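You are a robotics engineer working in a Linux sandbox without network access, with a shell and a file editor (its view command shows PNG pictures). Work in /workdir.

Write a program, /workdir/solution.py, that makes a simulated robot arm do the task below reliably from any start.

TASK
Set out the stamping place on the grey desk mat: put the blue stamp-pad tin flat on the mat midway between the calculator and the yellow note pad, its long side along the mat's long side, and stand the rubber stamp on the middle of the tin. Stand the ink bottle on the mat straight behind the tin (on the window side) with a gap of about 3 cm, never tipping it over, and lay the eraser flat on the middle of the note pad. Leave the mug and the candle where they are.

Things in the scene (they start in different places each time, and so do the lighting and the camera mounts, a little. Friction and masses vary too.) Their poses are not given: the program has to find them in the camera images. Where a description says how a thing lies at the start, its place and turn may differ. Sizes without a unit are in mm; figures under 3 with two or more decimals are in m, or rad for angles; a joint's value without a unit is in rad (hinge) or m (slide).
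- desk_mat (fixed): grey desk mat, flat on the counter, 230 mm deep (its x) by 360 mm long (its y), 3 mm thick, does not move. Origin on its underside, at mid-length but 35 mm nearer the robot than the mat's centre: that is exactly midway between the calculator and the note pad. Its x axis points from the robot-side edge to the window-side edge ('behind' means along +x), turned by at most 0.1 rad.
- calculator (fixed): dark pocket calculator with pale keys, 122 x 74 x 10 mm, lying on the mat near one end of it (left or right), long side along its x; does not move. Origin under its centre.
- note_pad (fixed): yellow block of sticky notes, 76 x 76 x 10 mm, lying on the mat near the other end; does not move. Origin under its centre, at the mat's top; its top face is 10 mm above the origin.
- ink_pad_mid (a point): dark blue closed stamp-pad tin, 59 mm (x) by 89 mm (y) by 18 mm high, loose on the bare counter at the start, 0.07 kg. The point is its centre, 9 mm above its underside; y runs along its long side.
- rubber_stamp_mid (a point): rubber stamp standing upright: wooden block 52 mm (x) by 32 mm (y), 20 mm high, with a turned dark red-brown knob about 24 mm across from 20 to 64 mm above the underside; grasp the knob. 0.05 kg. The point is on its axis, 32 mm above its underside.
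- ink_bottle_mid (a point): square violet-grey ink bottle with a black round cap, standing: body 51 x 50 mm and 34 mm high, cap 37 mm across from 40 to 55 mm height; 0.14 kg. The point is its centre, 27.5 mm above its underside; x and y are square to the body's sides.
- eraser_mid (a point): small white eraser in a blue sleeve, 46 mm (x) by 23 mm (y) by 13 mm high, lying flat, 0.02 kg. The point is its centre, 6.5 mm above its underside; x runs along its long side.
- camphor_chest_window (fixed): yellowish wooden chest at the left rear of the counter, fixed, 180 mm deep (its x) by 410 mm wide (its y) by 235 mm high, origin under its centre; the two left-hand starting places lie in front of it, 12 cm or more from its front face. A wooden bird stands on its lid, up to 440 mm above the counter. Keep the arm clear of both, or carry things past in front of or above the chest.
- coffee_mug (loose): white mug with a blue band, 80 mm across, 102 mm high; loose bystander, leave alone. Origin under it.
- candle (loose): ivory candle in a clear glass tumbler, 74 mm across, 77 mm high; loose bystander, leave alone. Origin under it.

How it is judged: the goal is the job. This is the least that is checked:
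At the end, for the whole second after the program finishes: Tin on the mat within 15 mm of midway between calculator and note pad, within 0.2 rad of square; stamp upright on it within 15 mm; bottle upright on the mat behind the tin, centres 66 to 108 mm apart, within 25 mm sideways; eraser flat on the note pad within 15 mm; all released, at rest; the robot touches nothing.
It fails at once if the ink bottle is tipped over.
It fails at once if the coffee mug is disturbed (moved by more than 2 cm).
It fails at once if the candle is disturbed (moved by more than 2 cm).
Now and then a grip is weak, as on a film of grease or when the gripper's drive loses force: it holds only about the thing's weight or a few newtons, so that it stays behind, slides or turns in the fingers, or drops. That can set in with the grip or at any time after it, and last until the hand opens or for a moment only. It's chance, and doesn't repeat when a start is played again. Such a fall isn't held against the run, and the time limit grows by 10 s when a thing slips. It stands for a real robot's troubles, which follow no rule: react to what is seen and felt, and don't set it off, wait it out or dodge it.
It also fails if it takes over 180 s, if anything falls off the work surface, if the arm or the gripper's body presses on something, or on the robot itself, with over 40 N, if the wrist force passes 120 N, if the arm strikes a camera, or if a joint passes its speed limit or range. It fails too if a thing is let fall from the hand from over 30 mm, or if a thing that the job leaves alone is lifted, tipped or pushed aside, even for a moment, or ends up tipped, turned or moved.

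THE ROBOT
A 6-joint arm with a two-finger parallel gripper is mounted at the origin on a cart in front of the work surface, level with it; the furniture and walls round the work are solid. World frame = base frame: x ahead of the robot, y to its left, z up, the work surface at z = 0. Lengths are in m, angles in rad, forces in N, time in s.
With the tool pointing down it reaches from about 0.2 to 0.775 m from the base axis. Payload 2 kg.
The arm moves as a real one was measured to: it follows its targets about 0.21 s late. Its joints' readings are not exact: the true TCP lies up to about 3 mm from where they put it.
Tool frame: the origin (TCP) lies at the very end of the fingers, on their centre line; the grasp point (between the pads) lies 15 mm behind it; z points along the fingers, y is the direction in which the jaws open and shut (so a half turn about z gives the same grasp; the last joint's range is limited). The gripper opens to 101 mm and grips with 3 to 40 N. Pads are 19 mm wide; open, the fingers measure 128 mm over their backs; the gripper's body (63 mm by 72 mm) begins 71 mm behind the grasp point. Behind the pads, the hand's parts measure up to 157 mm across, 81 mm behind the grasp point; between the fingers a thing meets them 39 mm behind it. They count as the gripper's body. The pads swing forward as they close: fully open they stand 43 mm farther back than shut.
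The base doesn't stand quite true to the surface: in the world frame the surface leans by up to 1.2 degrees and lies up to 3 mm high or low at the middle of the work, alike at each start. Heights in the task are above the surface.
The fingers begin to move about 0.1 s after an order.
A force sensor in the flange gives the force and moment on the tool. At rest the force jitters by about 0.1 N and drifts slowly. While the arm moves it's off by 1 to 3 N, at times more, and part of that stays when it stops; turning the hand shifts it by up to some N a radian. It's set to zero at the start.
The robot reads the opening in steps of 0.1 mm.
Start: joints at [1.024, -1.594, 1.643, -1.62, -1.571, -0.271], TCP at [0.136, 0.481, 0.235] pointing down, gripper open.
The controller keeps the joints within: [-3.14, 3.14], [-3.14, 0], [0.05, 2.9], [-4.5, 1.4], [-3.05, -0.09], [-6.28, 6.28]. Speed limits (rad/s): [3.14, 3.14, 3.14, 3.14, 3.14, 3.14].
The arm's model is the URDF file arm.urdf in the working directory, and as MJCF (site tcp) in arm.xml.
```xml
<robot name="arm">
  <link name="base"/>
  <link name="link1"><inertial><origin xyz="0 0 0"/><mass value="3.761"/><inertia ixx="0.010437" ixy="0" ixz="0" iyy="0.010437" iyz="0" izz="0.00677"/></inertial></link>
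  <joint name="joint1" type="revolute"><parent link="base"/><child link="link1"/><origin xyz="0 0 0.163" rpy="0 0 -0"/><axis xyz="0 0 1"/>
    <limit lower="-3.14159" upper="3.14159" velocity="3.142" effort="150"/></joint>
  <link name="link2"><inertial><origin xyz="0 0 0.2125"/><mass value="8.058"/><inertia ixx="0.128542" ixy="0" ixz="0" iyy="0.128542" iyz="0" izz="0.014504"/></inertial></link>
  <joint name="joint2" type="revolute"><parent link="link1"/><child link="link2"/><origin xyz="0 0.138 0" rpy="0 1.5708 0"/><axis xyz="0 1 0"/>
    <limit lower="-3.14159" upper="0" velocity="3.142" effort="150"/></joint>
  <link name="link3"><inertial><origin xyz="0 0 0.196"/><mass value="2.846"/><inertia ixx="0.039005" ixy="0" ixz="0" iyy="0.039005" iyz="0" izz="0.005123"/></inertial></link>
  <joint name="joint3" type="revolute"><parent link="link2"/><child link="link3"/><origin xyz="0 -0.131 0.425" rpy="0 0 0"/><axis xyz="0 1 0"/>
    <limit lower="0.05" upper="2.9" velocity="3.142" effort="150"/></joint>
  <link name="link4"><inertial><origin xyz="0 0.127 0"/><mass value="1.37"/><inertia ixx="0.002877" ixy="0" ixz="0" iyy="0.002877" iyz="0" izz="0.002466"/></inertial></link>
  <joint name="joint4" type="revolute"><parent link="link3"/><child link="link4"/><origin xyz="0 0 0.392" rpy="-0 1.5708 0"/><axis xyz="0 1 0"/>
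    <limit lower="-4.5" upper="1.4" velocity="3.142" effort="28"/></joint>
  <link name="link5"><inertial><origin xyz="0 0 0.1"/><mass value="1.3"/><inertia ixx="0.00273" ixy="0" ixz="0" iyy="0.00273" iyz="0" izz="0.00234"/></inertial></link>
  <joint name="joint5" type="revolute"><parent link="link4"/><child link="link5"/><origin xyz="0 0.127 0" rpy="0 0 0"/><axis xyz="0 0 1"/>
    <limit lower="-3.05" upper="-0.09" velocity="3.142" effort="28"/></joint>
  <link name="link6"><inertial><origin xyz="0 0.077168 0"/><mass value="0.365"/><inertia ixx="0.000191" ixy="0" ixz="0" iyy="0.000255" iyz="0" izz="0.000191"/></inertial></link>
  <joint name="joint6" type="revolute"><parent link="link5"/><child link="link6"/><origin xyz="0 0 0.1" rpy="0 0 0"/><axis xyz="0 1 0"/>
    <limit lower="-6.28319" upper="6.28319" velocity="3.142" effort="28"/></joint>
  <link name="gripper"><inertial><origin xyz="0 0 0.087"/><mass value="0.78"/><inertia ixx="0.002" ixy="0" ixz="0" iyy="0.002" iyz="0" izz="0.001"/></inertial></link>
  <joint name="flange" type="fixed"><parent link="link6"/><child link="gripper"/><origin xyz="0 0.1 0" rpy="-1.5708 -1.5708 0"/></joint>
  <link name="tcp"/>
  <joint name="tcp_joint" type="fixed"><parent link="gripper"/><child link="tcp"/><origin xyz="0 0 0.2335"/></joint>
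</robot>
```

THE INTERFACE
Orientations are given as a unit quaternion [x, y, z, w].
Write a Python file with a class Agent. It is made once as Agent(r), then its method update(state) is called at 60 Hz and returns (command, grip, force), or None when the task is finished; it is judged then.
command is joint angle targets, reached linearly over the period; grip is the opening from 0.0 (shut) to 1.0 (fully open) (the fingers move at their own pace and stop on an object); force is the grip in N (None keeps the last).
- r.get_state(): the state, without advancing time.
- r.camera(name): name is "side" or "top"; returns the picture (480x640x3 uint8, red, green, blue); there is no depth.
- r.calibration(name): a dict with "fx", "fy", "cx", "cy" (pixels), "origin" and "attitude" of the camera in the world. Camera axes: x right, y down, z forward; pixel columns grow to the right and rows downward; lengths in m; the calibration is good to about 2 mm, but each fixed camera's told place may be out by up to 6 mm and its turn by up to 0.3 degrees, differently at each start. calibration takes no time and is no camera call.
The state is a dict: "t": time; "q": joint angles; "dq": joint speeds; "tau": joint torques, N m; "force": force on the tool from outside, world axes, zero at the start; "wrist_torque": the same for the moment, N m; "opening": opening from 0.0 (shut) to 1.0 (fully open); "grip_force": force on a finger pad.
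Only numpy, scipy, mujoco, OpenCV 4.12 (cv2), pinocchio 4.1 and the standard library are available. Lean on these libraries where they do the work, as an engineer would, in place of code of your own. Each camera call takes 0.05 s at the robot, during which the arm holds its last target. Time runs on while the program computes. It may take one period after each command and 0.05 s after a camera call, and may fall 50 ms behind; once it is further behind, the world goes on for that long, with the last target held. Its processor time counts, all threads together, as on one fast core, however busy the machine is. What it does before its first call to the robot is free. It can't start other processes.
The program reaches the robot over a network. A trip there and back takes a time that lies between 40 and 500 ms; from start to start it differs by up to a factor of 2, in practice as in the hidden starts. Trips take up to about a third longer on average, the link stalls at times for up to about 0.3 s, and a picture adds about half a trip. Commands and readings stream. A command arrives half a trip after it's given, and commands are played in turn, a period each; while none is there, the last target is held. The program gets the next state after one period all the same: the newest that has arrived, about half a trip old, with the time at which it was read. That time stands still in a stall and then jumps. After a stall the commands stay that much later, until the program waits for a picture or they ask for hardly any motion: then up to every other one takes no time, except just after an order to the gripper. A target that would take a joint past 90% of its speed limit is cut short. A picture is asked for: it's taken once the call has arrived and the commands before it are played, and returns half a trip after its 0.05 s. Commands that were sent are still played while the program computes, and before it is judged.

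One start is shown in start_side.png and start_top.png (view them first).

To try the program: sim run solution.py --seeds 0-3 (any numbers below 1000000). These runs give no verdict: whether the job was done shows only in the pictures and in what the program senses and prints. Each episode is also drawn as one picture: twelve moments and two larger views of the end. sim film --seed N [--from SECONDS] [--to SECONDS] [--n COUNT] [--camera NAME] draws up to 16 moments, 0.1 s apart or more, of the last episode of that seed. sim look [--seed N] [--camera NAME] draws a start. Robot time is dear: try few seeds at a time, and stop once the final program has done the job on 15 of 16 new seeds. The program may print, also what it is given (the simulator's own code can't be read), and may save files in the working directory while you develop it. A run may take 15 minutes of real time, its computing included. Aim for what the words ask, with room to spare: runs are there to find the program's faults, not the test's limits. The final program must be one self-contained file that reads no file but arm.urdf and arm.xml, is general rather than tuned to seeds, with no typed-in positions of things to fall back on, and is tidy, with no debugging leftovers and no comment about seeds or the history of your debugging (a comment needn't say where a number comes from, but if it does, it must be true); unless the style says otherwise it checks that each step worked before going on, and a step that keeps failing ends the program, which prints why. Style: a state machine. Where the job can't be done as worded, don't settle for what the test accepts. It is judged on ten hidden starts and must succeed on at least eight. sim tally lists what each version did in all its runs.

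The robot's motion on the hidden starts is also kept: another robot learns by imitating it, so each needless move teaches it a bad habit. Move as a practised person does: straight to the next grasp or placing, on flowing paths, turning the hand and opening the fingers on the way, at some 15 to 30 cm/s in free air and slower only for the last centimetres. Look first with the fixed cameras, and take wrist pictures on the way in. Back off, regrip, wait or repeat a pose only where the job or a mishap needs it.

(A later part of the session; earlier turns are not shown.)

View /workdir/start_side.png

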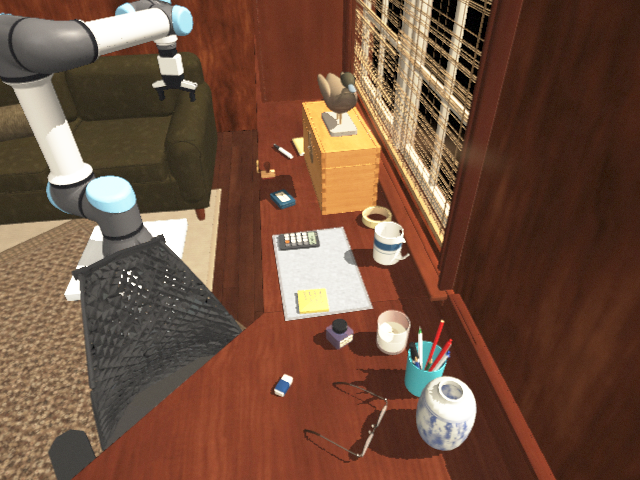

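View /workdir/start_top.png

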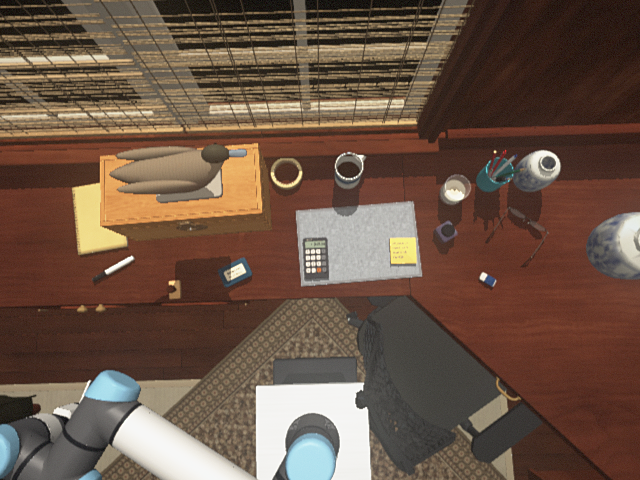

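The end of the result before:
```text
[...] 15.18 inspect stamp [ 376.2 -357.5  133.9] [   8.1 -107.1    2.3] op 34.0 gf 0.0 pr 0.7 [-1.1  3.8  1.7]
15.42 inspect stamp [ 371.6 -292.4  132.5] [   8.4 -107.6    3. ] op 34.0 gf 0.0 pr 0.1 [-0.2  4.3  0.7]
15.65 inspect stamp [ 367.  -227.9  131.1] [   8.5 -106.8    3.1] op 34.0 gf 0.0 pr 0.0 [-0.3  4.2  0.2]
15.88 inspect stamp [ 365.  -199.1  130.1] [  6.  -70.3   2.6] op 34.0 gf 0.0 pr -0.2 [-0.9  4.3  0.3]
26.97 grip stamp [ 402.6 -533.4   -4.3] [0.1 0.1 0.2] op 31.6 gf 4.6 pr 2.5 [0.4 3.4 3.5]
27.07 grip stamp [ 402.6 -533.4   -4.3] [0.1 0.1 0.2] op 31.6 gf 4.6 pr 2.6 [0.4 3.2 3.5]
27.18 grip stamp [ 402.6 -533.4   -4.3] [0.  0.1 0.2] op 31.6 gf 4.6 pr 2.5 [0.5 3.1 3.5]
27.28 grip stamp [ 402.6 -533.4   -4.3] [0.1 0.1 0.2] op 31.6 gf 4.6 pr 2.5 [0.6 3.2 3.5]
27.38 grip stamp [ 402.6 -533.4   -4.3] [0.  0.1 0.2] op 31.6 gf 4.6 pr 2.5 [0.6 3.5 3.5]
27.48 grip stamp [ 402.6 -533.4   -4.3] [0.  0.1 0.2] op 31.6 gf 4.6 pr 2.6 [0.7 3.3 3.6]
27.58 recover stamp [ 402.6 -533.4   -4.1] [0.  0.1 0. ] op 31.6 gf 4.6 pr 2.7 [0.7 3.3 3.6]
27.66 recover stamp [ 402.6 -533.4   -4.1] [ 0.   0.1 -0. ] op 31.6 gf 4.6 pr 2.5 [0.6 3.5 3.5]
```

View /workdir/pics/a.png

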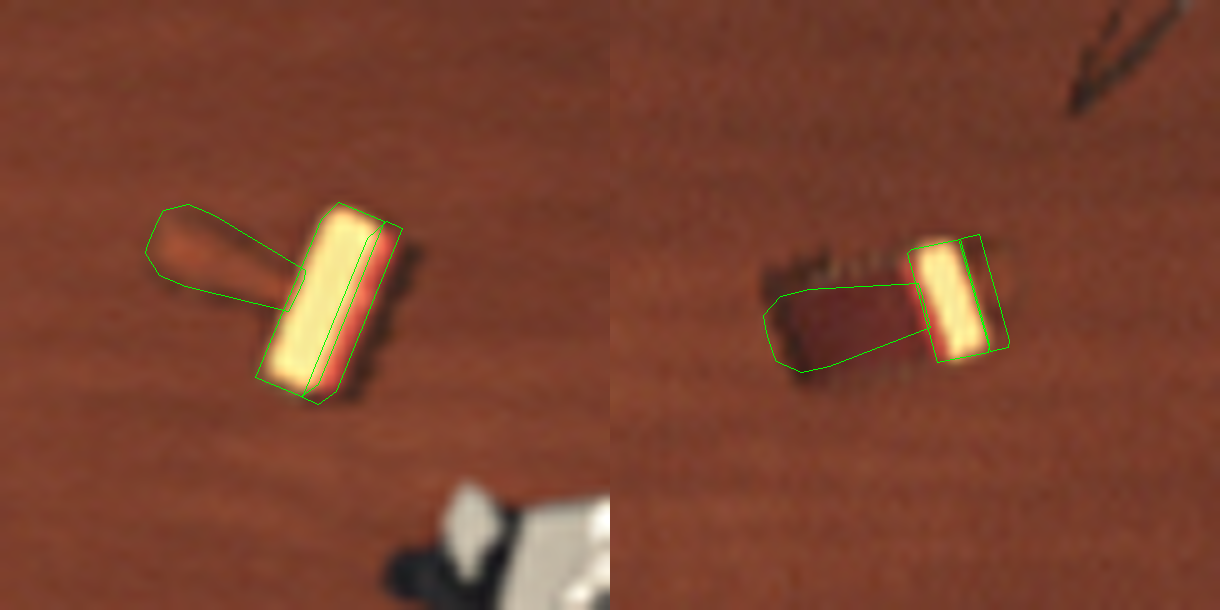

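```bash
cd /workdir; PYTHONPATH=dev python - <<'E'
from edlib import *
e=Ed()
e.between('    def stand_up','    def lower','')
e.between('    STAND_UP = auto()','    LOWER = auto()','')
e.rep('''State.STAND_UP: self.stand_up, State.LOWER: self.lower,
                    State.RECOVER''','State.LOWER: self.lower, State.RECOVER')
e.rep('import dataclass, replace','import dataclass')
e.between('    "stamp on side": [Hold','}\nRELEASE_PLAY','')
e.rep("    offset: float = 0.0     # of the grasp along the thing's x\n",'')
e.rep('''pose[:2] + self.offset * heading(pose[3]),
                     pose[2]''','pose[:2], pose[2]')
e.rep('HOLDS[scene.kind(name)]','HOLDS[name]')
e.rep('''            pick = hold.hand(pose, jaws)
            place = pick if scene.fallen(name) else hold.hand(goal, jaws + turn)
''','''            pick, place = hold.hand(pose, jaws), hold.hand(goal, jaws + turn)
''')
e.rep('''        if self.scene.fallen(name):
            return State.STAND_UP
''','')
e.rep('''            return State.INSPECT
        yield
''','''            return State.INSPECT
        if self.scene.fallen(waiting[0]):
            raise JobFailed(f"the {waiting[0]} has fallen over and cannot be stood up")
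        yield
''')
e.rep('MAX_ATTEMPTS = 6','MAX_ATTEMPTS = 5')
e.rep('''    def in_place(self, name):
        miss = np.linalg.norm((self.goal(name) - self.pose(name))[:2])
''','''    def miss(self, name):
        return np.linalg.norm((self.goal(name) - self.pose(name))[:2])

    def in_place(self, name):
''')
e.rep('return miss <','return self.miss(name) <')
e.rep('''            print("Done: tin, bottle, eraser and stamp were all seen in place.")''','''            misses = (f"{name} {self.scene.miss(name) / MM:.1f} mm" for name in Scene.ORDER)
            print(f"Done. Seen off their marks by: {', '.join(misses)}.")''')
e.rep('''f"the {transfer.name} {'met something' if self.knocked() else 'is slipping'}"''','''f"the {transfer.name} met something" if self.knocked()
                    else f"the grip on the {transfer.name} gave way"''')
e.rep('''        spot = transfer.hold.hand(np.r_[pose[:2], scene.support(transfer.name, pose[:2]), 0], pose[3])''','''        spot = transfer.hold.hand(np.r_[pose[:2], scene.support(transfer.name, pose[:2])], pose[3])''')
e.save()
E
awk 'length>100' solution.py; wc -l solution.py; sed -n '/^class Scene/,$p' solution.py | head -c 29000
```

```bash
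cd /workdir; sed -i "/def follow/,+1d" dev/dry.py; python dev/dry.py > dev/dry.txt; grep -c . dev/dry.txt; grep -E "Stop|At |p[67]|p10|/[123]|r[0-9]/|q6 [56]" dev/dry.txt; python dev/ch.py; python dev/replay.py 57455 852930 828425 133440 12074 716051
```

```text
1113 solution.py
class Scene:
    """Where everything is and where it belongs."""
    ORDER = ("tin", "bottle", "eraser", "stamp")
    MIDWAY_OFFSET = -0.035      # from the mat's centre along its x
    BOTTLE_GAP = 0.030
    STRAY = 0.14                # how far from its track a lost thing is looked for
    PLACE_TOLERANCE, TURN_TOLERANCE = 0.009, 0.1

    def __init__(self, top, side):
        self.seen = {"mat": top.find_mat(), "chest": top.find_chest()}  # poses before alignment
        self.kinds = {}     # for each thing, the model that matched it last
        self.tracks = {}    # for each thing, the places it has passed since it was last seen
        for name in ("note pad", "candle", "mug", *self.ORDER):
            if not self.locate(top, name):
                raise JobFailed(f"the {name} is not to be seen")
        self.empty = top.without(MODELS[name].points(self.seen[name]) for name in self.ORDER)
        self.alignment = Alignment(top.camera, side.camera)
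        foot = top.find_foot()
        if foot is not None:
            self.alignment.saw_foot(foot)
        for name in ("mat", *self.ORDER):
            pose, score = side.fit(MODELS[name], [self.seen[name]], slack=6)
            if score > View.GOOD_SCORE:
                self.alignment.saw_twice(self.seen[name], pose)

    def kind(self, name):
        return self.kinds.get(name, name)

    def fallen(self, name):
        return self.kind(name) != name

    def pose(self, name):
        return self.seen[name] + self.alignment.shift(self.seen[name])

    def midway(self, mat):
        return mat + np.r_[self.MIDWAY_OFFSET * heading(mat[3]), MODELS["mat"].size[2], 0]

    def solids(self, poses):
        """The things at the given poses, and the calculator opposite the note pad."""
        solids = {name: MODELS[self.kind(name)].obstacle(pose) for name, pose in poses.items()}
        if "note pad" in poses:
            midway = self.midway(poses["mat"])
            calculator = np.r_[2 * midway[:3] - poses["note pad"][:3], midway[3]]
            solids["calculator"] = Obstacle(calculator, CALCULATOR_SIZE)
        return solids

    def obstacles(self, without=None):
        solids = self.solids({name: self.pose(name) for name in self.seen})
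        return [solid for name, solid in solids.items() if name != without]

    def support(self, name, xy):
        """The height at which the named thing rests when it is seen at xy."""
        return counter_height(xy) + sum(
            solid.size[2] for other, solid in self.solids(self.seen).items()
            if other != name and other in ("mat", "note pad", "calculator", "tin")
            and solid.outline_distance(xy) < 0)

    def neighbours(self, name):
        """The solids that may show under the named thing, and those that stand on it."""
        if name not in self.seen:
            return [(MODELS["mat"].points(self.seen["mat"]), None)], []
        if name == "tin":
            return [], [MODELS[self.kind(other)].points(self.seen[other])
                        for other in self.ORDER if other != name]
        return [(transform(points, self.seen["tin"]), colour)
                for points, colour in MODELS["tin"].parts], []

    def places(self, view, name):
        """Where to look for a thing: where it should be, then wherever its colours show."""
        distance = np.linalg.norm(view.GRID, axis=-1)
        area = distance < REACH
        if name in self.seen:
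            yield self.seen[name][:2]
            cells = (np.array(self.tracks[name]) - view.GRID[0, 0]) / view.CELL
            area &= hull_mask(cells[:, ::-1], area.shape, round(self.STRAY / view.CELL))
        elif name in ("mug", "candle"):
            area = distance < REACH + 0.15
            for solid in self.solids(self.seen).values():
                area &= solid.outline_distance(view.GRID) > 0
        for key in MODELS[name].keys:
            yield from view.candidates(key, area)

    def locate(self, view, name):
        """Find a thing in the top view; False if it is nowhere to be seen."""
        kinds = [name, *FALLEN_STAMPS] if name == "stamp" and name in self.seen else [name]
        neighbours = self.neighbours(name)
        leniency = 0.0 if view.empty is None else 0.1   # then nothing fixed can pass for it
        best_score, best_pose, best_kind = View.FAIR_SCORE - leniency, None, None
        for xy in self.places(view, name):
            place = np.r_[xy, self.support(name, xy)]
            for kind in kinds:
                yaws = np.arange(0, MODELS[kind].period or 0.1, np.pi / 8)
                guesses = [np.r_[place, yaw] for yaw in yaws]
                pose, score = view.fit(MODELS[kind], guesses, 4, *neighbours)
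                if score > best_score:
                    best_score, best_pose, best_kind = score, pose, kind
            settled = best_kind == name and np.linalg.norm(best_pose[:2] - xy) < 0.01
            if settled and best_score > View.GOOD_SCORE - leniency:
                break
        if best_pose is None:
            return False
        best_pose[2] = self.support(name, best_pose[:2])
        self.seen[name], self.tracks[name] = best_pose, [best_pose[:2]]
        self.kinds[name] = best_kind
        return True

    def expect(self, name, xy, turn):
        """Note where the arm has left or lost a thing."""
        before = self.seen[name]
        xy = xy - self.alignment.shift(np.r_[xy, before[2:]])[:2]
        self.seen[name] = np.r_[xy, self.support(name, xy), before[3] + turn]
        self.tracks[name].append(xy)

    def goal(self, name):
        midway = self.midway(self.pose("mat"))
        if name == "tin":
            return midway
        if name == "bottle":
            distance = (MODELS["tin"].size[0] + MODELS[name].size[0]) / 2 + self.BOTTLE_GAP
            tin = self.pose("tin") if self.in_place("tin") else midway
            return np.r_[tin[:2] + distance * heading(midway[3]), midway[2:]]
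        under = "tin" if name == "stamp" else "note pad"
        return self.pose(under) + [0, 0, MODELS[under].size[2], 0]

    def turn_needed(self, name):
        """Tin and bottle are set square to the mat; the others may point any way."""
        if name not in ("tin", "bottle"):
            return 0.0
        return wrap(self.goal(name)[3] - self.pose(name)[3], MODELS[name].period)

    def miss(self, name):
        return np.linalg.norm((self.goal(name) - self.pose(name))[:2])

    def in_place(self, name):
        askew = name == "tin" and abs(self.turn_needed(name)) > self.TURN_TOLERANCE
        return self.miss(name) < self.PLACE_TOLERANCE and not askew and not self.fallen(name)


# ---------------------------------------------------------------- arm and hand

FULL_OPENING = 0.101


def pad_retreat(opening):
    """How far behind the TCP the fingertips stand at an opening: they swing on 55 mm links."""
    link, offset = 0.055, 0.0032
    return np.sqrt(link ** 2 - offset ** 2) - np.sqrt(link ** 2 - (offset + opening / 2) ** 2)


def hand_points(opening):
    """Points on the underside of pads, knuckles, body and wrist; x runs along the jaws."""
    gap, tips = opening / MM, pad_retreat(opening) / MM
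    rims = [(gap, 20, tips), (gap + 27, 20, tips), (gap + 56, 26, tips + 35), (72, 63, 86)]
    points = [(side * length / 2, share * width, z)
              for length, width, z in rims for side in (-1, 1) for share in (-0.5, 0, 0.5)]
    return np.vstack([MM * np.array(points), turned((120, 270))])


class Arm:
    """Kinematics for a hand that points down."""

    def __init__(self):
        self.model = mujoco.MjModel.from_xml_path("arm.xml")
        self.data = mujoco.MjData(self.model)
        self.tcp = self.data.site("tcp")

    def forward(self, joints):
        self.data.qpos[:] = joints
        mujoco.mj_kinematics(self.model, self.data)
        mujoco.mj_comPos(self.model, self.data)
        return self.tcp.xpos.copy(), self.tcp.xmat.reshape(3, 3).copy()

    def hand(self, joints):
        position, axes = self.forward(joints)
        return np.r_[position, np.arctan2(axes[1, 1], axes[0, 1])]

    def solve(self, hand, joints):
        """The joint angles for a hand pose, from those of a pose nearby."""
        c, s = heading(hand[3])
        wanted = np.array([[-s, c, 0], [c, s, 0], [0, 0, -1]])
        jacobian = np.zeros((6, 6))
        for _ in range(20):
            position, axes = self.forward(joints)
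            error = np.r_[hand[:3] - position, Rotation.from_matrix(wanted @ axes.T).as_rotvec()]
            if np.abs(error).max() < 1e-5:
                return joints
            mujoco.mj_jacSite(self.model, self.data, jacobian[:3], jacobian[3:], self.tcp.id)
            joints = joints + np.clip(np.linalg.solve(jacobian, error), -0.3, 0.3)
        raise JobFailed(f"{np.round(hand[:3], 3)} is out of reach")

    def sight_gap(self, joints, eye, point):
        """How near the arm's centre line comes to the line of sight from eye to point."""
        position, _ = self.forward(joints)
        chain = np.vstack([self.data.xpos[1:], position])
        offsets = np.linspace(chain[:-1], chain[1:], 10).reshape(-1, 3) - point
        sight = (eye - point) / np.linalg.norm(eye - point)
        return np.linalg.norm(np.cross(offsets, sight), axis=1).min()


# ---------------------------------------------------------------- planning

@dataclass
class Hold:
    """How a thing is held."""
    width: float
    tip_height: float       # of the fingertips above its underside
    force: float
    jaws: float | None      # their direction in the thing's frame; None on a round part

    def hand(self, pose, jaws):
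        """The hand pose that holds the thing when it stands at a pose."""
        return np.r_[pose[:2], pose[2] + self.tip_height - pad_retreat(self.width), jaws]


HOLDS = {   # the usual hold first, then those for a thing that lies close to something
    "tin": [Hold(0.059, 0.003, 15.0, 0.0), Hold(0.059, 0.006, 15.0, 0.0),
            Hold(0.059, 0.012, 15.0, 0.0), Hold(0.089, 0.005, 15.0, np.pi / 2)],
    "bottle": [Hold(0.036, 0.037, 25.0, None)],
    "eraser": [Hold(0.023, 0.002, 12.0, np.pi / 2), Hold(0.023, 0.005, 12.0, np.pi / 2),
               Hold(0.046, 0.005, 12.0, 0.0)],
    "stamp": [Hold(0.022, 0.038, 18.0, None)],
}
RELEASE_PLAY = 0.006        # between each pad and the thing on letting go
ROOM = 0.015                # clearance that is aimed for
LEAST_ROOM = 0.002
CARRY_HEIGHT = 0.045
FREE_SPEED, CARRY_SPEED = 0.28, 0.22


@dataclass
class Transfer:
    """The grasp chosen for moving one thing."""
    name: str
    hold: Hold
    pick: np.ndarray        # hand pose
    opening: float          # on the way in
    turn: float             # of hand and thing on the way to the goal

    @property
    def lift(self):
        """How far the hand goes straight up or down for the fingers to clear the thing."""
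        return MODELS[self.name].size[2] - self.hold.tip_height + 0.008

    def place(self, scene):
        return self.hold.hand(scene.goal(self.name), self.pick[3] + self.turn)


def clearance(points, hands, obstacles):
    world = transform(points, hands)
    return min(obstacle.distance(world).min() for obstacle in obstacles)


def side_room(hand, openings, obstacles):
    """How far the hand could stray sideways, at any of some openings, without touching."""
    world = transform(np.vstack([hand_points(opening) for opening in openings]), hand)
    return min(solid.outline_distance(world[world[:, 2] < solid.top + 1.5 * MM]).min(initial=ROOM)
               for solid in obstacles)


def plan_transfer(scene, name, jaws_now):
    """The grasp with room round the fingers and the least turning, or None if there is none."""
    pose, goal, turn = scene.pose(name), scene.goal(name), scene.turn_needed(name)
    obstacles, options = scene.obstacles(without=name), []
    for rank, hold in enumerate(HOLDS[name]):
        if hold.jaws is None:
            directions = jaws_now + np.linspace(-np.pi / 2, np.pi / 2, 9)
        else:
            directions = [jaws_now + wrap(pose[3] + hold.jaws - jaws_now, np.pi)]
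        for jaws in directions:
            if abs(jaws) > np.pi:       # keeps the last joint within its range
                jaws -= np.copysign(np.pi, jaws)
            pick, place = hold.hand(pose, jaws), hold.hand(goal, jaws + turn)
            at_goal = side_room(place, (hold.width, hold.width + 2 * RELEASE_PLAY), obstacles)
            for play in np.minimum((0.013, 0.010, 0.007), (FULL_OPENING - hold.width) / 2):
                openings = hold.width + play * np.arange(3)
                room = min(at_goal, side_room(pick, openings, obstacles))
                cost = abs(jaws - jaws_now) + rank - 500 * min(play, room) - 100 * room
                if room > LEAST_ROOM:
                    options.append((cost, Transfer(name, hold, pick, openings[-1], turn)))
    return min(options, key=lambda option: option[0])[1] if options else None


def arch(start, goal, rise, drop, cruise, bow):
    """Hand poses that go straight up by rise, over in one curve and straight down by drop.
    The curve keeps at or above cruise and bends by bow along x. Also returns the curve alone."""
    up, rounding = np.array([0, 0, 1.0]), 0.02
    first, last = start[:3] + rise * up, goal[:3] + drop * up
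    corners = np.array([first + rounding * up * (rise > 0), last + rounding * up * (drop > 0)])
    corners[:, 2] = np.maximum(corners[:, 2], cruise)
    near = 0.05 / max(np.linalg.norm((goal - start)[:2]), 0.15)
    shares = np.array([0, near, 0.5, 1 - near, 1])[:, None]
    over = corners[0] + shares * (corners[1] - corners[0]) + np.sin(np.pi * shares) * [bow, 0, 0]
    knots = np.r_[0, 0, np.linspace(0, 1, 6), 1, 1]
    curve = BSpline(knots, np.vstack([first, over, last]), 2)(np.linspace(0, 1, 120))
    share = path_length(curve) / max(path_length(curve)[-1], 1e-9)
    curve = np.c_[curve, start[3] + (goal[3] - start[3]) * share ** 2 * (3 - 2 * share)]
    return np.vstack([start, curve, goal]), curve


def plan_route(start, goal, rise, drop, points, obstacles, lowest=0.0):
    """The lowest and straightest arch on which the given points of the hand keep clear."""
    needed = min(ROOM, *(clearance(points, end + [0, 0, height, 0], obstacles) - MM
                         for end, height in ((start, rise), (goal, drop))))
    shapes = product((0, 0.02, 0.04, 0.06, 0.08, 0.11, 0.14), (0, -0.025, 0.025, -0.05, -0.08))
    best_room, best_path = LEAST_ROOM, None
    for height, bow in sorted(shapes, key=lambda shape: shape[0] + 0.7 * abs(shape[1])):
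        path, curve = arch(start, goal, rise, drop, lowest + height, bow)
        room = clearance(points, curve[::2], obstacles)
        if room >= needed:
            return path
        if room > best_room:
            best_room, best_path = room, path
    if best_path is None:
        raise JobFailed("there is no clear way for the hand")
    return best_path


def level_spot(scene, transfer, route, points, hand):
    """The nearest hand pose under a route at which the held thing would stand level."""
    obstacles = scene.obstacles(without=transfer.name)
    for pose in sorted(route[::5], key=lambda pose: np.linalg.norm((pose - hand)[:2])):
        spot = transfer.hold.hand(np.r_[pose[:2], scene.support(transfer.name, pose[:2])], pose[3])
        around = transform(turned((50, 0)), spot)[::2, :2]
        level = np.ptp([scene.support(transfer.name, xy) for xy in around]) < 0.004
        if level and clearance(points, spot + [0, 0, 0.005, 0], obstacles) > MM:
            return spot
    return transfer.pick


def path_length(path):
    return np.r_[0, np.cumsum(np.linalg.norm(np.diff(path, axis=0), axis=1))]


def resample(values, known, wanted):
    return np.stack([np.interp(wanted, known, column) for column in values.T], 1)


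def pace(path, landing_speed, top_speed=FREE_SPEED):
    """One hand pose per period along a path: brisk in free air, easing into bends and the end."""
    acceleration, metres_per_radian, step = 0.9, 0.11, MM / 2
    length = path_length(path * [1, 1, 1, metres_per_radian])
    along = np.linspace(0, length[-1], int(length[-1] / step) + 3)
    step = max(along[1], 1e-9)
    poses = resample(path, length, along)
    direction = np.gradient(poses[:, :3], step, axis=0)
    bend = np.linalg.norm(gaussian_filter1d(direction, 8, axis=0, order=1), axis=1) / step
    limit = np.minimum(np.sqrt(acceleration / (bend + 1e-6)), top_speed)
    limit = np.minimum(limit, landing_speed + 4 * (along[-1] - along)) ** 2
    limit[[0, -1]] = 0
    gain = 2 * acceleration * along
    speed = np.sqrt(np.maximum(1e-12, np.minimum(
        np.minimum.accumulate(limit - gain) + gain,
        np.minimum.accumulate((limit + gain)[::-1])[::-1] - gain)))
    times = np.r_[0, np.cumsum(2 * step / (speed[1:] + speed[:-1]))]
    ticks = np.arange(-4, np.ceil(times[-1] * RATE) + 5) / RATE
    return gaussian_filter1d(resample(poses, times, ticks), 2, axis=0, mode="nearest", radius=4)


def anticipate(poses):
    """Commands that make up for the arm's lag, except downward, so that no corner is cut."""
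    lead = 0.1 * RATE * gaussian_filter1d(np.gradient(poses, axis=0), 2, axis=0)
    lead[:, 2] = np.maximum(lead[:, 2], 0)
    lead[-1] = 0
    return poses + lead


# ---------------------------------------------------------------- the state machine

class State(Enum):
    SURVEY = auto()     # find everything with both cameras
    CHOOSE = auto()     # pick the next thing and its grasp
    REACH = auto()
    GRIP = auto()       # meanwhile, look at what was set down before
    CARRY = auto()
    SET_DOWN = auto()
    RELEASE = auto()
    INSPECT = auto()    # draw back out of the camera's way and look at everything
    LOWER = auto()      # put down by feel a thing that is not held as it should be
    RECOVER = auto()    # get the fingers open and clear after a mishap
    DONE = auto()


class Agent:
    """Each state is a generator that yields once per period and returns the next state."""
    MAX_ATTEMPTS = 5    # for each thing
    TOUCH_FORCE, FIRM_FORCE, KNOCK_FORCE = 2.0, 6.0, 12.0

    def __init__(self, robot):
        self.arm = Arm()
        self.robot = robot
        self.cameras = {name: Camera(robot.calibration(name)) for name in ("top", "side")}
        self.reading = robot.get_state()
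        self.joints = np.array(self.reading["q"])
        self.hand = self.arm.hand(self.joints)
        self.opening, self.force = FULL_OPENING, None
        self.scene = self.transfer = None
        self.refuge = None          # hand pose that LOWER makes for
        self.free_force = 0.0       # upward force read with the hand in free air
        self.attempts = dict.fromkeys(Scene.ORDER, 0)
        self.unchecked = {}         # things set down but not yet seen there, with the hand's pose
        self.machine = self.run()

    def update(self, state):
        self.reading = state
        try:
            next(self.machine)
        except StopIteration:
            return None
        return self.joints, self.opening / FULL_OPENING, self.force

    def run(self):
        handlers = {State.SURVEY: self.survey, State.CHOOSE: self.choose, State.REACH: self.reach,
                    State.GRIP: self.grip, State.CARRY: self.carry, State.SET_DOWN: self.set_down,
                    State.RELEASE: self.release, State.INSPECT: self.inspect,
                    State.LOWER: self.lower, State.RECOVER: self.recover}
        state = State.SURVEY
        try:
            while state is not State.DONE:
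                state = yield from handlers[state]()
            misses = (f"{name} {self.scene.miss(name) / MM:.1f} mm" for name in Scene.ORDER)
            print(f"Done. Seen off their marks by: {', '.join(misses)}.")
        except JobFailed as reason:
            print(f"Stopped in {state.name}: {reason}.")

    # ---- states

    def survey(self):
        self.scene = Scene(self.view("top"), self.view("side"))
        yield
        return State.CHOOSE

    def choose(self):
        waiting = [name for name in Scene.ORDER if not self.scene.in_place(name)]
        if not waiting:
            return State.INSPECT
        if self.scene.fallen(waiting[0]):
            raise JobFailed(f"the {waiting[0]} has fallen over and cannot be stood up")
        yield
        for name in [name for name in waiting if name != "stamp"] or waiting:
            self.transfer = plan_transfer(self.scene, name, self.hand[3])
            if self.transfer:
                self.count_attempt()
                return State.REACH
        raise JobFailed(f"there is no room for the fingers round the {waiting[0]}")

    def reach(self):
        transfer, obstacles = self.transfer, self.scene.obstacles()
        tips = self.hand[2] + pad_retreat(min(self.opening, transfer.opening))
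        rise = max([0.0] + [solid.top + 0.008 - tips for solid in obstacles
                            if solid.outline_distance(self.hand) < 0])
        route = plan_route(self.hand, transfer.pick, rise, transfer.lift,
                           hand_points(transfer.opening), obstacles)
        if not (yield from self.follow(pace(route, 0.04), self.knocked, transfer.opening, rise)):
            self.report(f"the hand met something on its way to the {transfer.name}")
            return State.RECOVER
        yield from self.pause(0.05)
        return State.GRIP

    def grip(self):
        name, hold = self.transfer.name, self.transfer.hold
        self.opening, self.force = 0.0, hold.force
        yield from self.pause(0.1)
        if self.unchecked:
            self.look_for(list(self.unchecked))
        yield from self.wait_for(lambda: self.felt_opening() < hold.width + 0.004
                                 or self.pressed() > 2 * self.KNOCK_FORCE, 1.5)
        firm = yield from self.wait_for(lambda: not self.weak(), 0.25)
        if abs(self.felt_opening() - hold.width) > 0.004:
            self.report(f"the fingers did not close on the {name} as they should")
            return State.RECOVER
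        if not firm:
            self.report(f"the grip on the {name} is weak")
            yield from self.let_go()
            self.count_attempt()
            return State.GRIP
        if name == "stamp" and not self.scene.in_place("tin"):
            self.report("the tin is not ready for the stamp")
            return State.RECOVER
        return State.CARRY

    def carry(self):
        transfer, scene = self.transfer, self.scene
        pose, size = scene.pose(transfer.name), MODELS[transfer.name].size
        in_hand = np.r_[0, 0, (pose - transfer.pick)[2:]]
        underside = size * list(product((-0.5, 0, 0.5), (-0.5, 0, 0.5), [0]))
        points = np.vstack([hand_points(transfer.hold.width), transform(underside, in_hand)])
        route = plan_route(self.hand, transfer.place(scene), transfer.lift, 0.015, points,
                           scene.obstacles(without=transfer.name), CARRY_HEIGHT - in_hand[2])
        if (yield from self.follow(pace(route, 0.015, CARRY_SPEED), self.in_trouble)):
            return State.SET_DOWN
        self.report(f"the {transfer.name} met something" if self.knocked()
                    else f"the grip on the {transfer.name} gave way")
        yield from self.stop_descent()
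        self.refuge = level_spot(scene, transfer, route, points, self.hand)
        return State.LOWER

    def set_down(self):
        """Feel for the support, creeping on down if the arm has settled without meeting it."""
        lowest = self.hand[2] - 0.002
        for _ in range(2 * RATE):
            if not self.holding():
                self.report(f"the {self.transfer.name} slipped")
                return State.RECOVER
            if self.pressed() > self.TOUCH_FORCE or self.hand[2] < lowest:
                break
            if self.felt_hand()[2] - self.hand[2] < 2.5 * MM:
                self.command(self.hand - [0, 0, 0.002 / RATE, 0])
            yield
        return State.RELEASE

    def release(self):
        yield from self.let_go()
        self.scene.expect(self.transfer.name, self.hand[:2], self.transfer.turn)
        self.unchecked[self.transfer.name] = self.hand
        return State.CHOOSE

    def inspect(self):
        rise = self.transfer.lift
        for gap in (0.11, 0.16, 0.21):
            route = plan_route(self.hand, self.lookout(gap), rise, 0.0,
                               hand_points(self.opening), self.scene.obstacles())
            if not (yield from self.follow(pace(route, FREE_SPEED), self.knocked)):
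                raise JobFailed("the hand met something while drawing back")
            yield from self.pause(0.1)
            missing = self.look_for(Scene.ORDER[::-1])
            if not missing:
                return State.DONE if all(map(self.scene.in_place, Scene.ORDER)) else State.CHOOSE
            rise = 0.0
        raise JobFailed(f"the {missing[0]} is nowhere to be seen right way up")

    def lower(self):
        above = np.r_[self.refuge[:2], max(self.hand[2], self.refuge[2]), self.refuge[3]]
        if self.holding() and np.linalg.norm((above - self.hand)[:2]) > 0.003:
            yield from self.follow(pace(np.array([self.hand, above]), 0.05, 0.1),
                                   lambda: not self.holding())
        while self.holding() and self.hand[2] > self.refuge[2] and self.pressed() < self.FIRM_FORCE:
            self.command(self.hand - [0, 0, 0.015 / RATE, 0])
            yield
        yield from self.wait_for(lambda: self.felt_hand()[2] < self.hand[2] + MM
                                 or self.pressed() > self.FIRM_FORCE or not self.holding(), 1.0)
        return State.RECOVER

    def recover(self):
        transfer, felt, held = self.transfer, self.felt_hand(), self.holding()
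        self.opening = max(self.opening, min(self.felt_opening() + 0.01, FULL_OPENING))
        yield from self.stop_descent(0.0 if held and not self.knocked() else 0.005)
        yield from self.let_go()
        yield from self.wait_for(lambda: not self.knocked(), 1.0)
        self.scene.expect(transfer.name, felt[:2], felt[3] - transfer.pick[3])
        return State.INSPECT

    def count_attempt(self):
        name = self.transfer.name
        self.attempts[name] += 1
        if self.attempts[name] > self.MAX_ATTEMPTS:
            raise JobFailed(f"the {name} is not in place after {self.MAX_ATTEMPTS} attempts")

    def report(self, mishap):
        print(f"At {self.reading['t']:.1f} s {mishap}.")

    # ---- sensing

    def view(self, name, empty=None):
        return View(self.cameras[name], self.robot.camera(name), empty)

    def look_for(self, names):
        """Update some things' poses from a new picture; returns those not found."""
        view, missing = self.view("top", self.scene.empty), []
        for name in names:
            hand = self.unchecked.pop(name, None)
            if not self.scene.locate(view, name):
                missing.append(name)
            elif hand is not None:
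                self.scene.alignment.saw_placed(self.scene.seen[name], hand)
        return missing

    def felt_hand(self):
        felt = self.arm.hand(self.reading["q"])
        felt[3] = self.hand[3] + wrap(felt[3] - self.hand[3], 2 * np.pi)
        return felt

    def felt_opening(self):
        return self.reading["opening"] * FULL_OPENING

    def pressed(self):
        return self.reading["force"][2] - self.free_force

    def knocked(self):
        return self.pressed() > self.KNOCK_FORCE

    def holding(self):
        """Whether something keeps the fingers apart that were told to shut."""
        opening = self.felt_opening()
        return (opening > self.transfer.hold.width - 0.004
                or opening > 0.008 and self.reading["grip_force"] > 1.0)

    def weak(self):
        return self.reading["grip_force"] < 0.55 * self.transfer.hold.force

    def in_trouble(self):
        return self.weak() or self.knocked() or not self.holding()

    # ---- moving

    def lookout(self, wanted_gap):
        """The nearest hand pose that keeps the arm off the top camera's lines to the things."""
        spots = [self.scene.pose(name)[:3] for name in Scene.ORDER]
        eye, best_gap, best = self.cameras["top"].origin, -1.0, self.hand
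        for distance, angle in product(np.arange(0.04, 0.5, 0.04), np.arange(-2, 2.1, 0.5)):
            hand = np.r_[self.hand[:2] - distance * heading(angle), 0.13, self.hand[3]]
            if hand[0] > 0.32 and 0.35 < np.linalg.norm(hand[:2]) < 0.55:
                joints = self.arm.solve(hand, self.joints)
                gap = min(self.arm.sight_gap(joints, eye, spot) for spot in spots)
                if gap > wanted_gap:
                    return hand
                if gap > best_gap:
                    best_gap, best = gap, hand
        return best

    def command(self, hand):
        self.hand, self.joints = hand, self.arm.solve(hand, self.joints)

    def follow(self, poses, stop, opening=None, rise=0.0):
        """Move through poses
```

```text
69
0 10.2s v1.0 q6 1.9 cpu10 tin p13 r15/0 Stopped in RELEASE: the fingers do not let go of the tin.
1 10.0s v1.5 q6 3.5 cpu10 tin p13 r15/0 Stopped in RELEASE: the fingers do not let go of the tin.
2 8.5s v1.0 q6 1.1 cpu10 tin p13 r15/0 Stopped in RELEASE: the fingers do not let go of the tin.
3 9.0s v0.6 q6 2.1 cpu11 tin p13 r15/0 Stopped in RELEASE: the fingers do not let go of the tin.
4 10.9s v1.2 q6 1.2 cpu10 tin p13 r15/0 Stopped in RELEASE: the fingers do not let go of the tin.
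5 10.0s v0.9 q6 2.3 cpu10 tin p13 r15/0 Stopped in RELEASE: the fingers do not let go of the tin.
6 10.1s v1.0 q6 2.0 cpu10 tin p13 r15/0 Stopped in RELEASE: the fingers do not let go of the tin.
7 10.1s v0.9 q6 1.9 cpu11 tin p13 r15/0 Stopped in RELEASE: the fingers do not let go of the tin.
99 8.4s v1.1 q6 2.2 cpu10 tin p13 r15/0 Stopped in RELEASE: the fingers do not let go of the tin.
100 9.1s v0.9 q6 2.1 cpu10 tin p13 r15/0 Stopped in RELEASE: the fingers do not let go of the tin.
101 9.0s v0.8 q6 2.1 cpu10 tin p13 r15/0 Stopped in RELEASE: the fingers do not let go of the tin.
102 10.3s v1.4 q6 1.2 cpu11 tin p13 r15/0 Stopped in RELEASE: the fingers do not let go of the tin.
103 8.6s v0.7 q6 1.0 cpu10 tin p13 r15/0 Stopped in RELEASE: the fingers do not let go of the tin.
104 8.9s v0.7 q6 1.9 cpu10 tin p13 r15/0 Stopped in RELEASE: the fingers do not let go of the tin.
105 10.1s v1.0 q6 2.4 cpu10 tin p13 r15/0 Stopped in RELEASE: the fingers do not let go of the tin.
106 9.1s v0.6 q6 2.0 cpu10 tin p13 r15/0 Stopped in RELEASE: the fingers do not let go of the tin.
107 8.3s v0.7 q6 2.1 cpu10 tin p13 r15/0 Stopped in RELEASE: the fingers do not let go of the tin.
108 8.2s v0.7 q6 2.0 cpu10 tin p13 r15/0 Stopped in RELEASE: the fingers do not let go of the tin.
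109 9.6s v1.0 q6 2.3 cpu10 tin p13 r15/0 Stopped in RELEASE: the fingers do not let go of the tin.
110 9.0s v0.7 q6 2.0 cpu10 tin p13 r15/0 Stopped in RELEASE: the fingers do not let go of the tin.
111 9.1s v0.6 q6 2.1 cpu10 tin p13 r15/0 Stopped in RELEASE: the fingers do not let go of the tin.
112 10.2s v1.0 q6 2.4 cpu10 tin p13 r15/0 Stopped in RELEASE: the fingers do not let go of the tin.
113 10.0s v1.2 q6 2.7 cpu10 tin p13 r15/0 Stopped in RELEASE: the fingers do not let go of the tin.
114 8.6s v0.8 q6 2.1 cpu10 tin p13 r15/0 Stopped in RELEASE: the fingers do not let go of the tin.
115 10.0s v1.0 q6 2.5 cpu11 tin p13 r13/0 Stopped in RELEASE: the fingers do not let go of the tin.
116 10.7s v1.2 q6 2.6 cpu10 tin p13 r15/0 Stopped in RELEASE: the fingers do not let go of the tin.
117 10.0s v1.0 q6 2.5 cpu16 tin p13 r15/0 Stopped in RELEASE: the fingers do not let go of the tin.
118 10.7s v1.2 q6 2.6 cpu10 tin p13 r15/0 Stopped in RELEASE: the fingers do not let go of the tin.
119 10.0s v1.0 q6 2.3 cpu10 tin p13 r15/0 Stopped in RELEASE: the fingers do not let go of the tin.
120 8.3s v0.8 q6 2.1 cpu10 tin p13 r15/0 Stopped in RELEASE: the fingers do not let go of the tin.
121 9.0s v0.8 q6 2.1 cpu10 tin p13 r15/0 Stopped in RELEASE: the fingers do not let go of the tin.
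122 9.8s v1.1 q6 2.4 cpu10 tin p13 r15/0 Stopped in RELEASE: the fingers do not let go of the tin.
123 10.1s v1.3 q6 2.8 cpu10 tin p10 r10/0 Stopped in RELEASE: the fingers do not let go of the tin.
124 10.1s v1.1 q6 2.6 cpu10 tin p13 r15/0 Stopped in RELEASE: the fingers do not let go of the tin.
125 9.0s v0.6 q6 2.0 cpu10 tin p13 r15/0 Stopped in RELEASE: the fingers do not let go of the tin.
126 8.5s v1.4 q6 2.3 cpu10 tin p13 r15/0 Stopped in RELEASE: the fingers do not let go of the tin.
127 10.0s v1.0 q6 2.5 cpu10 tin p13 r15/0 Stopped in RELEASE: the fingers do not let go of the tin.
128 9.9s v1.1 q6 2.8 cpu10 tin p13 r15/0 Stopped in RELEASE: the fingers do not let go of the tin.
129 10.0s v1.0 q6 2.6 cpu12 tin p13 r15/0 Stopped in RELEASE: the fingers do not let go of the tin.
130 8.2s v0.8 q6 2.0 cpu10 tin p13 r15/0 Stopped in RELEASE: the fingers do not let go of the tin.
131 9.7s v1.1 q6 2.7 cpu13 tin p13 r15/0 Stopped in RELEASE: the fingers do not let go of the tin.
132 10.0s v1.2 q6 2.7 cpu11 tin p13 r15/0 Stopped in RELEASE: the fingers do not let go of the tin.
133 8.3s v0.8 q6 2.0 cpu10 tin p13 r15/0 Stopped in RELEASE: the fingers do not let go of the tin.
134 10.5s v1.3 q6 2.7 cpu10 tin p13 r15/0 Stopped in RELEASE: the fingers do not let go of the tin.
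135 10.0s v1.1 q6 2.7 cpu10 tin p13 r15/0 Stopped in RELEASE: the fingers do not let go of the tin.
136 9.9s v1.0 q6 2.5 cpu11 tin p13 r15/0 Stopped in RELEASE: the fingers do not let go of the tin.
137 10.5s v1.1 q6 2.6 cpu10 tin p13 r15/0 Stopped in RELEASE: the fingers do not let go of the tin.
138 8.6s v1.1 q6 2.2 cpu10 tin p13 r15/0 Stopped in RELEASE: the fingers do not let go of the tin.
139 9.7s v0.9 q6 2.3 cpu10 tin p13 r15/0 Stopped in RELEASE: the fingers do not let go of the tin.
140 8.2s v0.6 q6 2.0 cpu10 tin p13 r15/0 Stopped in RELEASE: the fingers do not let go of the tin.
141 9.4s v0.6 q6 2.0 cpu10 tin p13 r15/0 Stopped in RELEASE: the fingers do not let go of the tin.
142 10.0s v1.0 q6 2.6 cpu10 tin p13 r13/0 Stopped in RELEASE: the fingers do not let go of the tin.
143 8.2s v0.9 q6 2.0 cpu10 tin p13 r15/0 Stopped in RELEASE: the fingers do not let go of the tin.
144 8.9s v1.3 q6 2.0 cpu10 tin p13 r15/0 Stopped in RELEASE: the fingers do not let go of the tin.
145 9.9s v1.0 q6 2.5 cpu10 tin p13 r15/0 Stopped in RELEASE: the fingers do not let go of the tin.
146 8.2s v0.9 q6 2.0 cpu10 tin p13 r15/0 Stopped in RELEASE: the fingers do not let go of the tin.
147 8.4s v1.2 q6 2.0 cpu10 tin p13 r15/0 Stopped in RELEASE: the fingers do not let go of the tin.
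148 9.9s v1.3 q6 3.1 cpu10 tin p13 r15/0 Stopped in RELEASE: the fingers do not let go of the tin.
149 8.2s v1.0 q6 2.2 cpu10 tin p13 r15/0 Stopped in RELEASE: the fingers do not let go of the tin.
150 9.9s v0.9 q6 2.4 cpu10 tin p13 r15/0 Stopped in RELEASE: the fingers do not let go of the tin.
151 8.9s v0.8 q6 2.1 cpu10 tin p13 r15/0 Stopped in RELEASE: the fingers do not let go of the tin.
152 9.7s v1.1 q6 2.1 cpu10 tin p13 r15/0 Stopped in RELEASE: the fingers do not let go of the tin.
153 8.2s v0.7 q6 2.1 cpu10 tin p13 r15/0 Stopped in RELEASE: the fingers do not let go of the tin.
154 10.3s v1.4 q6 1.2 cpu10 tin p13 r15/0 Stopped in RELEASE: the fingers do not let go of the tin.
155 9.5s v0.9 q6 2.1 cpu10 tin p13 r15/0 Stopped in RELEASE: the fingers do not let go of the tin.
156 8.8s v0.7 q6 2.0 cpu10 tin p13 r15/0 Stopped in RELEASE: the fingers do not let go of the tin.
157 10.3s v0.9 q6 1.9 cpu10 tin p13 r15/0 Stopped in RELEASE: the fingers do not let go of the tin.
158 9.9s v1.0 q6 2.4 cpu10 tin p13 r15/0 Stopped in RELEASE: the fingers do not let go of the tin.
159 10.7s v1.2 q6 2.6 cpu20 tin p13 r13/0 Stopped in RELEASE: the fingers do not let go of the tin.
[[ 0.681  0.313  0.     0.037]
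 [ 0.726 -0.242 -0.003  0.   ]
 [ 0.567 -0.46  -0.004  0.   ]
 [ 0.535 -0.213 -0.003 -0.101]]
[[ 0.687  0.319  0.     0.051]
 [ 0.758 -0.138 -0.002  0.   ]
 [ 0.694 -0.401 -0.004  0.   ]
 [ 0.574 -0.122 -0.002 -0.003]]
[[ 0.692  0.325  0.     0.061]
 [ 0.771 -0.064 -0.002  0.   ]
 [ 0.736 -0.361 -0.004  0.   ]
 [ 0.595 -0.07  -0.002  0.098]]
57455 stamp [-230, -379, -461, 58, 60, 70, -154, -101, -82, -7931, -6854, -8580, -8454, -4702, -4095, -9713, -5274, -1964, -8347, -4698, -3986, -39, -56, -30] [-107.6  -67.6] eraser [75] [ 0.2 -0.3] bottle [71] [ 1.2 -0.7] tin [76] [ 1.3 -0.6]
852930 stamp [-308, -234, -447, -271, -111, -109, 34, 59, 46, 4, -179, -194, 18, -24, 45, -7182, -6829, -7658, -6263, -5198, -3761, 36, 58, 45, -6804, -5256, -4258, -6736, -13195, -2630] [ 16.3 -85.5] eraser [61] [ 0.1 -0.6] bottle [64] [-0.6 -0.9] tin [57] [0.6 3.1]
828425 stamp [-406, -498, -1372, 64, 92, 68, -7778, -3967, -3905, -178, -113, -93, -11239, -6691, -7790, 6, -117, -240, -7362, -3839, -3620, -8429, -4944, -3625, -7793, -4246, -3473, -17883, -17489, -11903, 12, 6, 13, -103, -91, -66] [-69.6 204.4] eraser [77] [ 0.8 -0. ] bottle [82] [-0.9  3.1] tin [87] [0.4 3.2]
133440 stamp [-446, -411, -608, -7189, -3244, -3500, -10089, -6986, -7158, -10852, -5764, -8230, 66, 88, 65, -7612, -3496, -3621, -7310, -3576, -3561, -21498, -24217, -14176, -9813, -6059, -4430, -9164, -5146, -3918, -8772, -5828, -4112] [ -3.1 395.2] eraser [75] [-0.4 -0.7] bottle [92] [ 1.3 -0.9] tin [81] [ 1.4 -1.8]
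12074 stamp [60, -17, -27] [ 2.  -2.6] eraser [64] [-0.6 -1.7] bottle [67] [ 1.  -3.4] tin [75] [ 1.8 -1.8]
716051 stamp [69, -12, -3] [-1.2 -7. ] eraser [72] [ 1.7 -0.6] bottle [89] [-3.7 -7. ] tin [83] [ 0.1 -5.3]
```

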